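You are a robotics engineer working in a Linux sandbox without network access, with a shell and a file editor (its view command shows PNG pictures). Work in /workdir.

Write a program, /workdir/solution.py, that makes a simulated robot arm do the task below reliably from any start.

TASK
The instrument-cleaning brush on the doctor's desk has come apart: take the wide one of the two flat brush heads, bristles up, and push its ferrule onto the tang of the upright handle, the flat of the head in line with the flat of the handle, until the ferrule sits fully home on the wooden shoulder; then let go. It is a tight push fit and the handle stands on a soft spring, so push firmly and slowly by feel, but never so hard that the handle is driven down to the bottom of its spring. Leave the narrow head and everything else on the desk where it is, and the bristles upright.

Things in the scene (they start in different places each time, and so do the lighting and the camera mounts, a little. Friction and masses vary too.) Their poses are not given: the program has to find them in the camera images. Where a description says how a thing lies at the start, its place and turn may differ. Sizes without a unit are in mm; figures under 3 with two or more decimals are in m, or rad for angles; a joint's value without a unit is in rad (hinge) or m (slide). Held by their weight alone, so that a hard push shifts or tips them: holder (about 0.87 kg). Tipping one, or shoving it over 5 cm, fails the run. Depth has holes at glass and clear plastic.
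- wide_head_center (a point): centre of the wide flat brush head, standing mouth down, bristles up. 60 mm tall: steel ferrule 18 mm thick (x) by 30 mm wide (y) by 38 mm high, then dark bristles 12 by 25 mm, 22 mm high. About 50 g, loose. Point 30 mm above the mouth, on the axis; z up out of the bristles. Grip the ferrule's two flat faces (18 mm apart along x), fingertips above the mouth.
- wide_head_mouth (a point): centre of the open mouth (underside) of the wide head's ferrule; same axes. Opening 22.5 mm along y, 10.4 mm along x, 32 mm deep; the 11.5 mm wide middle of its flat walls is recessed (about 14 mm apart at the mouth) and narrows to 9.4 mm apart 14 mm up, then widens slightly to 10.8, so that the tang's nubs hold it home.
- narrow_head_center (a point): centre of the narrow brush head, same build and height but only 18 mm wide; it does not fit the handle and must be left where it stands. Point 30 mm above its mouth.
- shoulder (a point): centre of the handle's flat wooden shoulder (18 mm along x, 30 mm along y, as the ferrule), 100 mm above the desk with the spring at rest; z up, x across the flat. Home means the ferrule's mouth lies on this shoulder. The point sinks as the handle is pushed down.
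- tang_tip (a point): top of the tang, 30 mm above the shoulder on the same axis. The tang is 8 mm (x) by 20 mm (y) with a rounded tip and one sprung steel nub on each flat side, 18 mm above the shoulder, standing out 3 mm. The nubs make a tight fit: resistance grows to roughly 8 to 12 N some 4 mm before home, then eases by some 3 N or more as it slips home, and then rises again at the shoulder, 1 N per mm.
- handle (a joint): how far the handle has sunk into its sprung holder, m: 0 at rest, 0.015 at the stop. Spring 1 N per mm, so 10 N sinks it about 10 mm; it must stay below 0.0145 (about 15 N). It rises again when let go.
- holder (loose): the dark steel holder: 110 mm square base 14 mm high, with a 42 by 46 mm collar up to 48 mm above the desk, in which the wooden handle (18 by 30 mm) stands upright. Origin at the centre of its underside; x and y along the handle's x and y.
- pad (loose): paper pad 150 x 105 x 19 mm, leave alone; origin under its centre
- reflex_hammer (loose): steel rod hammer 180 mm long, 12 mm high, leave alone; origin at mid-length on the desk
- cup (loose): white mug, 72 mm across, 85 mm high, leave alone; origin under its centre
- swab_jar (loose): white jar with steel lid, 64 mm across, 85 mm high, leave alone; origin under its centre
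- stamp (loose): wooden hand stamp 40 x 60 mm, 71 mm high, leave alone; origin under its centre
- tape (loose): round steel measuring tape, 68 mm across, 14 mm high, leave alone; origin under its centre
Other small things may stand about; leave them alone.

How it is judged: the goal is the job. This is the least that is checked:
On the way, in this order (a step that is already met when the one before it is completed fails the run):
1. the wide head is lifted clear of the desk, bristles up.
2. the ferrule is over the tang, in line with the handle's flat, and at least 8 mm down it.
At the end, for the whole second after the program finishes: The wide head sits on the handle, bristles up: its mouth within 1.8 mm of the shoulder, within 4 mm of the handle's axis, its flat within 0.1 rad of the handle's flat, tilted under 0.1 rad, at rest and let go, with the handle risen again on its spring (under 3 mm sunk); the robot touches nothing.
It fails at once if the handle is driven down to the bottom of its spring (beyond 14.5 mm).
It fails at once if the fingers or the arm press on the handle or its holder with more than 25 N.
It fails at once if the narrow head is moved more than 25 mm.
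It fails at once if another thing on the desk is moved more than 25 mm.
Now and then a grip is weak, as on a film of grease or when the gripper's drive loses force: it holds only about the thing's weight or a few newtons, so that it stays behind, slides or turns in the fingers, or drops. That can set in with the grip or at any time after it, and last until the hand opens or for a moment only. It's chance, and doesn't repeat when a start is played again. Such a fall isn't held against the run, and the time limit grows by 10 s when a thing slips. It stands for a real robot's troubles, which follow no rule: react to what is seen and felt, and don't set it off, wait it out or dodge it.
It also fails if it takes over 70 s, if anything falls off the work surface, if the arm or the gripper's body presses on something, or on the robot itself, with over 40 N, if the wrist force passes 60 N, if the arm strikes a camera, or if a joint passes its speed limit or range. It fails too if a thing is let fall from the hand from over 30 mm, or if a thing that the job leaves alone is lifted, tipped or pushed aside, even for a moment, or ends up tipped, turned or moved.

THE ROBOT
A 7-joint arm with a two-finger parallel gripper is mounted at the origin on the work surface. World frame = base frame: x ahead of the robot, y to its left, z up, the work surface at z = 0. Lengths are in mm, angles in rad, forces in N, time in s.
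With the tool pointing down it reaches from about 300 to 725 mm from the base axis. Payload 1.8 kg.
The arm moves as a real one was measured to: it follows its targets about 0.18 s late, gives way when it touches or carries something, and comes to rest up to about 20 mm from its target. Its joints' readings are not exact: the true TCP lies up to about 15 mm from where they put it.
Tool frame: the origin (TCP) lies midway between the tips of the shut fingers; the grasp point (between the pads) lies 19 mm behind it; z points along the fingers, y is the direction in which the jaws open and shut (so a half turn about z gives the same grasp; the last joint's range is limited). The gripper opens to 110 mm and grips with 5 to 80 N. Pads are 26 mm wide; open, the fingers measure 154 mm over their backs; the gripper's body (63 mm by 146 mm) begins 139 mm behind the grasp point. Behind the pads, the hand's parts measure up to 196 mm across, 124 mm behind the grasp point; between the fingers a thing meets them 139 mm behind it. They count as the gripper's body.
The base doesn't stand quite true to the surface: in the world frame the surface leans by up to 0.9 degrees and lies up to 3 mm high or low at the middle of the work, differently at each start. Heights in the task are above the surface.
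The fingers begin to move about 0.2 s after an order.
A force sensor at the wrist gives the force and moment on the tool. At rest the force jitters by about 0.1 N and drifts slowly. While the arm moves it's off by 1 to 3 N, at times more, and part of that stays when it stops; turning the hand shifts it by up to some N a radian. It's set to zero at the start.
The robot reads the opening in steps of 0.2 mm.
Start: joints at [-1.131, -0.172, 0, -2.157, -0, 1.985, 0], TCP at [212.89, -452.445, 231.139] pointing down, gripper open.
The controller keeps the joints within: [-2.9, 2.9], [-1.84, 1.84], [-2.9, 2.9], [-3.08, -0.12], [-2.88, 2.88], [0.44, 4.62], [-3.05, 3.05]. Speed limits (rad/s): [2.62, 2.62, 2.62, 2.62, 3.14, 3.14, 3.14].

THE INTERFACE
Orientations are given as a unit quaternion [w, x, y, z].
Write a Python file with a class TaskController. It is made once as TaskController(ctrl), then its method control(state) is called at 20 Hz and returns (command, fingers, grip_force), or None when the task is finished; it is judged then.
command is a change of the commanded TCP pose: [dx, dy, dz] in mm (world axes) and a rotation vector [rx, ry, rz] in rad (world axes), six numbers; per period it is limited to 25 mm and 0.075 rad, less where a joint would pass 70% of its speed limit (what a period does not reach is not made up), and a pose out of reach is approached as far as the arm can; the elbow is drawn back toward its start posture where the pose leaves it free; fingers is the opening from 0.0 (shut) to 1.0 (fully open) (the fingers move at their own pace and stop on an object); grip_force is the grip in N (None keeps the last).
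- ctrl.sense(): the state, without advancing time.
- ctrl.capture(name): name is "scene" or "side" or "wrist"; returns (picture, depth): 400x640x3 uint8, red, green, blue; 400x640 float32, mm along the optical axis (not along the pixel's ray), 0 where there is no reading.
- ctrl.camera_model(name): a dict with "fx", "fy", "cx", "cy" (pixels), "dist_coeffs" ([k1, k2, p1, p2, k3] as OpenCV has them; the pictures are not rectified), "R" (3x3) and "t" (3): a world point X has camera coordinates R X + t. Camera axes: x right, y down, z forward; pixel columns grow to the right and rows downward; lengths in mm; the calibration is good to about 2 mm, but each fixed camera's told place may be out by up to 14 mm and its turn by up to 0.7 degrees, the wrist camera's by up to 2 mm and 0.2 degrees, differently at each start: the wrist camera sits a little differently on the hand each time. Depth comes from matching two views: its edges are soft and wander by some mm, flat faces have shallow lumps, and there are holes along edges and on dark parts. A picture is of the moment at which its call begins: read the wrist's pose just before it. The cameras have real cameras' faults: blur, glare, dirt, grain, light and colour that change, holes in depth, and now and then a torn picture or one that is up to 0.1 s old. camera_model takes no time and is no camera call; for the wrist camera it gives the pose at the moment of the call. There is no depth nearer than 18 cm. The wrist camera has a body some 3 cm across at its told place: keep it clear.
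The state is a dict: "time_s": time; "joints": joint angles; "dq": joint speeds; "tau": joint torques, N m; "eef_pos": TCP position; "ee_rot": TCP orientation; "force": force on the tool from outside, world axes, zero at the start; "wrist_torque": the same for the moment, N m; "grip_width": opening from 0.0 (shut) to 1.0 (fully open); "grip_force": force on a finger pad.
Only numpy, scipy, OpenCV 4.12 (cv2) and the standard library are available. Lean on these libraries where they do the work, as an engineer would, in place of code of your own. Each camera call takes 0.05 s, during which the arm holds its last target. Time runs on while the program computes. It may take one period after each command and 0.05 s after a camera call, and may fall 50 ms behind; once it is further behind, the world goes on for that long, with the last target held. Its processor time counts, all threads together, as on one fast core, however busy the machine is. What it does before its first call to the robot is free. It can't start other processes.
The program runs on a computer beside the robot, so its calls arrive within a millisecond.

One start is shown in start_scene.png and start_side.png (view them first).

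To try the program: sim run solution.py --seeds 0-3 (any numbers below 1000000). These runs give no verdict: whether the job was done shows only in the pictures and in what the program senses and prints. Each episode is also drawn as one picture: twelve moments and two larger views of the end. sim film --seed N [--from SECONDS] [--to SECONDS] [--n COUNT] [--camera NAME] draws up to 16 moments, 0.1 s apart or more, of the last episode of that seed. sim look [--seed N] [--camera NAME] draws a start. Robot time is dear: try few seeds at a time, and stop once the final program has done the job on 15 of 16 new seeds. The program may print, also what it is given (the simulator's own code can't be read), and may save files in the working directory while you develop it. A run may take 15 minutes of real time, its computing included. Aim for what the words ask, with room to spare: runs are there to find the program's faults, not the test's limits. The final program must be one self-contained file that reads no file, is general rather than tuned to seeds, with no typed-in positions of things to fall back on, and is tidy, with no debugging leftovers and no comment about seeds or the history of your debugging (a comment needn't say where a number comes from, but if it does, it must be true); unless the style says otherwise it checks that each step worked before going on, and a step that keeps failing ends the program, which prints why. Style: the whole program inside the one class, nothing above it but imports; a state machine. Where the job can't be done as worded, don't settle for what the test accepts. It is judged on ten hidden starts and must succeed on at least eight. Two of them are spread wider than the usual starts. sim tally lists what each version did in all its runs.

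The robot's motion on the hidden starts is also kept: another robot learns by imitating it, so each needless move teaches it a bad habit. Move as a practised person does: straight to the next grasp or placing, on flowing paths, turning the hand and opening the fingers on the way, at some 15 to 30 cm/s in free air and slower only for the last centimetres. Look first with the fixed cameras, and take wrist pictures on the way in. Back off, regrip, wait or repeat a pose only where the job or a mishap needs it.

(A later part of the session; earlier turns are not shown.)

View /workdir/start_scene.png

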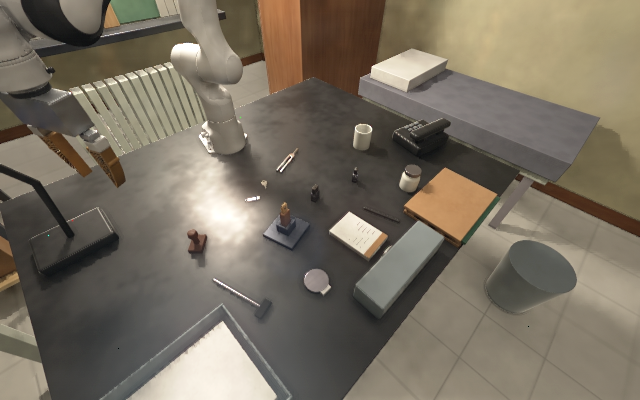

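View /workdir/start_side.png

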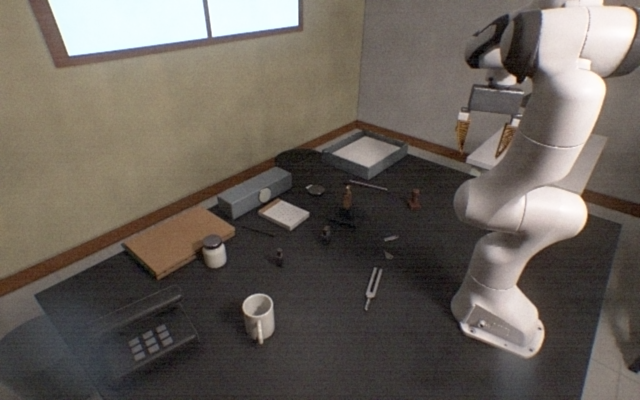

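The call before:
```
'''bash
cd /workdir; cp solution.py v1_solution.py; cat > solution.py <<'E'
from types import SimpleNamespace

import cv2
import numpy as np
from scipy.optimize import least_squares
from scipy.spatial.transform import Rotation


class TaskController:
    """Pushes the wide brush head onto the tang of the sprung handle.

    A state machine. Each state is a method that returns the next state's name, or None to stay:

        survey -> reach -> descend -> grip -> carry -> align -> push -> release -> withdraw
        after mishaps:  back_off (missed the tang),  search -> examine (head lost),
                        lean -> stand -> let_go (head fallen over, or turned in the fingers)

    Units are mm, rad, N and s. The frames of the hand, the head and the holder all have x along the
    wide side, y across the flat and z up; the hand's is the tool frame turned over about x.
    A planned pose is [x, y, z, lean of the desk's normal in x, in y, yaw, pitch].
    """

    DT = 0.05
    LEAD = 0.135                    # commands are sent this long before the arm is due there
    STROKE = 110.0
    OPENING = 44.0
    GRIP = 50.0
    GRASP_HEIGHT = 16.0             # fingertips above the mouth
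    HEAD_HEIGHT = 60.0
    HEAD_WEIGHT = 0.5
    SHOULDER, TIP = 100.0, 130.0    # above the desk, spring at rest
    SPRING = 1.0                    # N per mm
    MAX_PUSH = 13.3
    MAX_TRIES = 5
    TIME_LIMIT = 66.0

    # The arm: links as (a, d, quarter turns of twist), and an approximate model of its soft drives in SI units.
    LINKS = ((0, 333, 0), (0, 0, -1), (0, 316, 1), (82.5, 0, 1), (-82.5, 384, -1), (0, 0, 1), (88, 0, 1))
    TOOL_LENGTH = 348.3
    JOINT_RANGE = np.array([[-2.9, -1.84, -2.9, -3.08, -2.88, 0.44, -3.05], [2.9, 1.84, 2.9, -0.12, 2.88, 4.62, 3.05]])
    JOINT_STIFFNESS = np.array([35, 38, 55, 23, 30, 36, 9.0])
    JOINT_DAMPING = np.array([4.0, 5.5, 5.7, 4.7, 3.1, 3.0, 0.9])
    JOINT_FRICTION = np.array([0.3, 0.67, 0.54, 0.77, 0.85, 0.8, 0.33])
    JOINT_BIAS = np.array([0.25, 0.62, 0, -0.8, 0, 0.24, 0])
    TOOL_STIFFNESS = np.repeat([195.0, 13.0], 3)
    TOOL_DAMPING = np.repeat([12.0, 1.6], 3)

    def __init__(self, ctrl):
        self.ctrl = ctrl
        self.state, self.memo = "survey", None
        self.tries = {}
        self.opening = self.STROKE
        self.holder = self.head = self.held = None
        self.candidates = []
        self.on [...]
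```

```text
2 reach 0.15
3 reach 0.45
4 reach 0.75
5 reach 1.05
     flat 20 347
     holder 312 [ 426.1 -127.    -5.7] [-0.01  0.02  1.  ] 1.669
        (np.int64(99), np.float64(0.8830061734953574)) [-0.1    nan -0.58  0.  ]
6 reach 1.35
     holder 310 [ 429.  -127.4   -3.2] [-0.01  0.02  1.  ] 1.671
        (np.int64(153), np.float64(0.8838299997843504)) [0.24 0.09 0.15 0.06]
7 reach 1.65
     holder 311 [ 431.9 -127.1   -1. ] [-0.02  0.02  1.  ] 1.669
        (np.int64(186), np.float64(0.9054042444209914)) [0.34 0.22 0.25 0.15]
8 reach 1.95
     holder 301 [ 435.5 -125.6    1.1] [-0.02  0.02  1.  ] 1.673
        (np.int64(186), np.float64(0.8977485520025649)) [-0.08  0.16 -0.07  0.14]
9 reach 2.25
     holder 338 [ 438.8 -124.1    2.4] [-0.03  0.02  1.  ] 1.671
        (np.int64(185), np.float64(0.9050803712183774)) [0.2  0.4  0.19 0.33]
10 reach 2.55
     holder 284 [ 442.2 -121.7    2.9] [-0.03  0.01  1.  ] 1.674
        (np.int64(164), np.float64(0.8940054596193066)) [-0.15  0.23 -0.31  0.18]
11 descend 2.85
     holder 315 [ 444.5 -119.7    2.2] [-0.04  0.01  1.  ] 1.675
        (np.int64(110), np.float64(0.908480986685081)) [ 0.02 -0.26   nan -0.08]
12 descend 3.05
13 descend 3.25
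14 descend 3.45
15 descend 3.65
16 grip 3.9
17 carry 4.25
     fingers [6.48 7.53]
     fit [ -2.48 -11.56  -0.03] 191 156 656
     fit [ -2.45 -11.55  -0.03] 192 156 656
     fit [ -2.47 -11.55  -0.03] 192 156 656
     fit [ 28.67 -10.66  -0.16] 12 102 656
     fit [ -4.52 -11.71   0.01] 186 93 656
     fit [ 28.01 -14.13  -0.13] 0 105 656
      [ -1.81   0.53 -13.96] 0.018
18 carry 4.5
     fingers [6.4  7.32]
     fit [ -3.08 -11.38  -0.01] 196 149 642
     fit [ -3.08 -11.38  -0.01] 196 149 642
     fit [ -3.08 -11.39  -0.01] 196 149 642
     fit [28.45 -7.01 -0.27] 58 17 642
     fit [ -3.07 -11.39  -0.01] 196 149 642
     fit [ 27.18 -16.75  -0.1 ] 0 94 642
      [ -1.81   0.49 -13.96] 0.018
19 carry 4.75
     fingers [6.52 7.19]
     fit [ -2.87 -11.42  -0.02] 194 152 402
      [ -2.87   0.46 -11.42] 0.005
20 carry 5.0
     holder 336 [ 444.8 -120.1    2. ] [-0.04  0.01  1.  ] 1.672
        (np.int64(58), np.float64(0.8543630031981695)) [-0.04   nan   nan -0.1 ]
     fingers [6.44 7.4 ]
     fit [ -3.32 -11.36   0.  ] 197 146 402
      [ -3.1    0.47 -11.39] 0.007
21 carry 5.25
     holder 288 [ 444.4 -121.4    2.3] [-0.04  0.01  1.  ] 1.679
        (np.int64(110), np.float64(0.8598716701386793)) [0.03 0.21  nan 0.2 ]
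     fingers [6.5  7.45]
     fit [ -3.43 -11.32  -0.  ] 198 149 390
      [ -3.21   0.48 -11.37] 0.006
22 carry 5.5
     holder 290 [ 443.  -122.5    2. ] [-0.03  0.01  1.  ] 1.678
        (np.int64(121), np.float64(0.8736371672792906)) [ 0.02 -0.17   nan -0.39]
     fingers [6.33 7.08]
     fit [ -2.96 -11.29  -0.01] 195 150 392
      [ -3.15   0.47 -11.35] 0.006
23 carry 5.75
     holder 292 [ 440.7 -123.5    1.3] [-0.03  0.01  1.  ] 1.677
        (np.int64(184), np.float64(0.9110781892796918)) [-0.01 -0.06 -0.02  0.  ]
     fingers [6.5  7.11]
     fit [ -2.89 -11.37  -0.01] 200 151 399
      [ -3.1    0.46 -11.35] 0.006
24 carry 6.0
     holder 278 [ 438.9 -124.7    0.4] [-0.03  0.02  1.  ] 1.666
        (np.int64(181), np.float64(0.867675301499437)) [-0.02 -0.11 -0.04 -0.23]
     fingers [6.82 7.18]
     fit [ -2.51 -11.37  -0.02] 194 151 400
      [ -3.     0.42 -11.36] 0.006
25 align 6.25
     holder 91 [ 437.  -125.4   -0.5] [-0.03  0.02  1.  ] 1.665
        (np.int64(142), np.float64(0.8564577605606927)) [-0.45  0.07 -0.02  0.  ]
     fingers [7.12 7.34]
     fit [ -2.94 -11.26  -0.  ] 205 152 414
      [ -2.99   0.38 -11.34] 0.007
26 align 6.4
     holder 30 [ 436.6 -125.7   -0.7] [-0.03  0.02  1.  ] 1.68
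        (np.int64(135), np.float64(0.8733227582905411)) [  nan  0.18 -0.    0.16]
     fingers [7.37 7.35]
     fit [ -3.32 -11.3   -0.01] 188 151 438
      [ -3.03   0.33 -11.34] 0.006
27 align 6.55
     holder 59 [ 436.7 -125.1   -0.6] [-0.03  0.02  1.  ] 1.679
        (np.int64(135), np.float64(0.8464841610661008)) [  nan  0.31 -0.01  0.29]
     fingers [7.2  7.44]
     fit [ -3.18 -11.37  -0.  ] 202 151 445
      [ -3.07   0.31 -11.33] 0.006
28 align 6.7
     holder 49 [ 436.8 -124.9   -0.6] [-0.03  0.02  1.  ] 1.681
        (np.int64(127), np.float64(0.8407487048674607)) [  nan  0.17 -0.04  0.08]
     fingers [7.25 7.58]
     fit [ -2.89 -11.32  -0.01] 198 153 438
      [ -3.02   0.18 -11.33] 0.006
29 align 6.85
     holder 31 [ 436.6 -124.5   -0.8] [-0.03  0.02  1.  ] 1.673
        (np.int64(125), np.float64(0.8900608164139835)) [  nan -0.21 -0.   -0.29]
     fingers [7.16 7.46]
     fit [ -2.5  -11.39  -0.02] 192 155 421
      [ -2.9    0.16 -11.34] 0.006
30 align 7.0
     holder 45 [ 436.3 -125.    -0.8] [-0.03  0.02  1.  ] 1.685
        (np.int64(126), np.float64(0.8879381008419684)) [ nan 0.04 0.01 0.13]
     fingers [7.09 7.43]
     fit [ -2.67 -11.44  -0.02] 198 153 444
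      [ -2.86   0.16 -11.35] 0.006
31 push 7.15
     holder 30 [ 436.7 -124.8   -0.6] [-0.03  0.02  1.  ] 1.681
        (np.int64(129), np.float64(0.8832503624324326)) [ nan 0.15 0.   0.12]
     fingers [7.26 7.72]
     fit [ -3.05 -11.38  -0.01] 193 155 465
      [ -2.88   0.16 -11.35] 0.005
32 push 7.55
     holder 55 [ 436.4 -124.3   -0.8] [-0.03  0.02  1.  ] 1.682
        (np.int64(122), np.float64(0.8889442201935525)) [  nan  0.15 -0.    0.09]
     fingers [7.12 7.39]
     fit [ -3.18 -11.4   -0.01] 194 151 441
      [ -2.96   0.15 -11.36] 0.006
33 push 7.95
     holder 48 [ 436.3 -124.6   -0.8] [-0.03  0.02  1.  ] 1.677
        (np.int64(122), np.float64(0.8754184236760035)) [ nan 0.15 0.01 0.05]
     fingers [7.27 7.4 ]
     fit [ -2.57 -11.21  -0.01] 199 154 444
      [ -2.92   0.14 -11.35] 0.006
34 push 8.35
     holder 19 [ 436.6 -123.9   -0.7] [-0.03  0.02  1.  ] 1.68
        (np.int64(125), np.float64(0.8791852713822044)) [ nan 0.09 0.02 0.04]
     fingers [7.38 7.74]
     fit [ -2.91 -11.37  -0.01] 197 154 450
      [ -2.87   0.15 -11.36] 0.006
35 push 8.75
     holder 14 [ 436.8 -123.7   -0.7] [-0.03  0.02  1.  ] 1.677
        (np.int64(120), np.float64(0.7937671177003877)) [  nan -0.16 -0.02 -0.19]
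     fingers [7.37 7.58]
     fit [ -3.03 -11.32  -0.01] 187 152 458
      [ -2.85   0.15 -11.35] 0.006
36 push 9.15
     holder 10 [ 436.5 -123.3   -0.8] [-0.03  0.01  1.  ] 1.68
        (np.int64(118), np.float64(0.8475065335490669)) [ nan 0.23 0.03 0.15]
     fingers [7.31 7.56]
     fit [ -2.99 -11.36  -0.01] 205 151 455
      [ -2.86   0.15 -11.36] 0.006
37 push 9.55
     holder 13 [ 436.6 -123.3   -0.9] [-0.03  0.01  1.  ] 1.676
        (np.int64(120), np.float64(0.8682706042143115)) [  nan -0.02 -0.01  0.04]
     fingers [7.64 7.62]
     fit [ -3.01 -11.27  -0.01] 196 156 453
      [ -2.92   0.14 -11.34] 0.006
38 push 9.95
     holder 11 [ 436.5 -123.    -1. ] [-0.03  0.01  1.  ] 1.68
        (np.int64(117), np.float64(0.8254999761917724)) [  nan -0.04 -0.04 -0.03]
     fingers [7.62 7.35]
     fit [ -2.95 -11.31  -0.01] 197 151 454
      [ -2.96   0.12 -11.33] 0.005
39 push 10.35
     holder 2 [ 436.6 -122.8   -0.9] [-0.03  0.01  1.  ] 1.684
        (np.int64(115), np.float64(0.8557516612136113)) [ nan 0.08 0.02 0.09]
     fingers [7.36 7.73]
     fit [ -3.08 -11.31  -0.01] 197 153 447
      [ -2.96   0.12 -11.32] 0.006
40 push 10.75
     holder 8 [ 436.6 -122.6   -1. ] [-0.03  0.01  1.  ] 1.684
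        (np.int64(114), np.float64(0.8604604332930682)) [ nan 0.03 0.06 0.07]
     fingers [7.44 7.66]
     fit [ -2.79 -11.34  -0.02] 196 156 445
      [ -2.92   0.11 -11.31] 0.006
41 withdraw 12.5
     holder 22 [ 436.7 -126.2   -0.8] [-0.03  0.02  1.  ] 1.669
        (np.int64(135), np.float64(0.8826615810686922)) [ 0.01  0.17 -0.07  0.16]
     fit [ -0.02 -20.49   0.  ] 0 0 183
     fit [ -4.96 -80.33   0.  ] 116 38 183
      [ -4.96   0.11 -80.33] 0.009
159.86249
```

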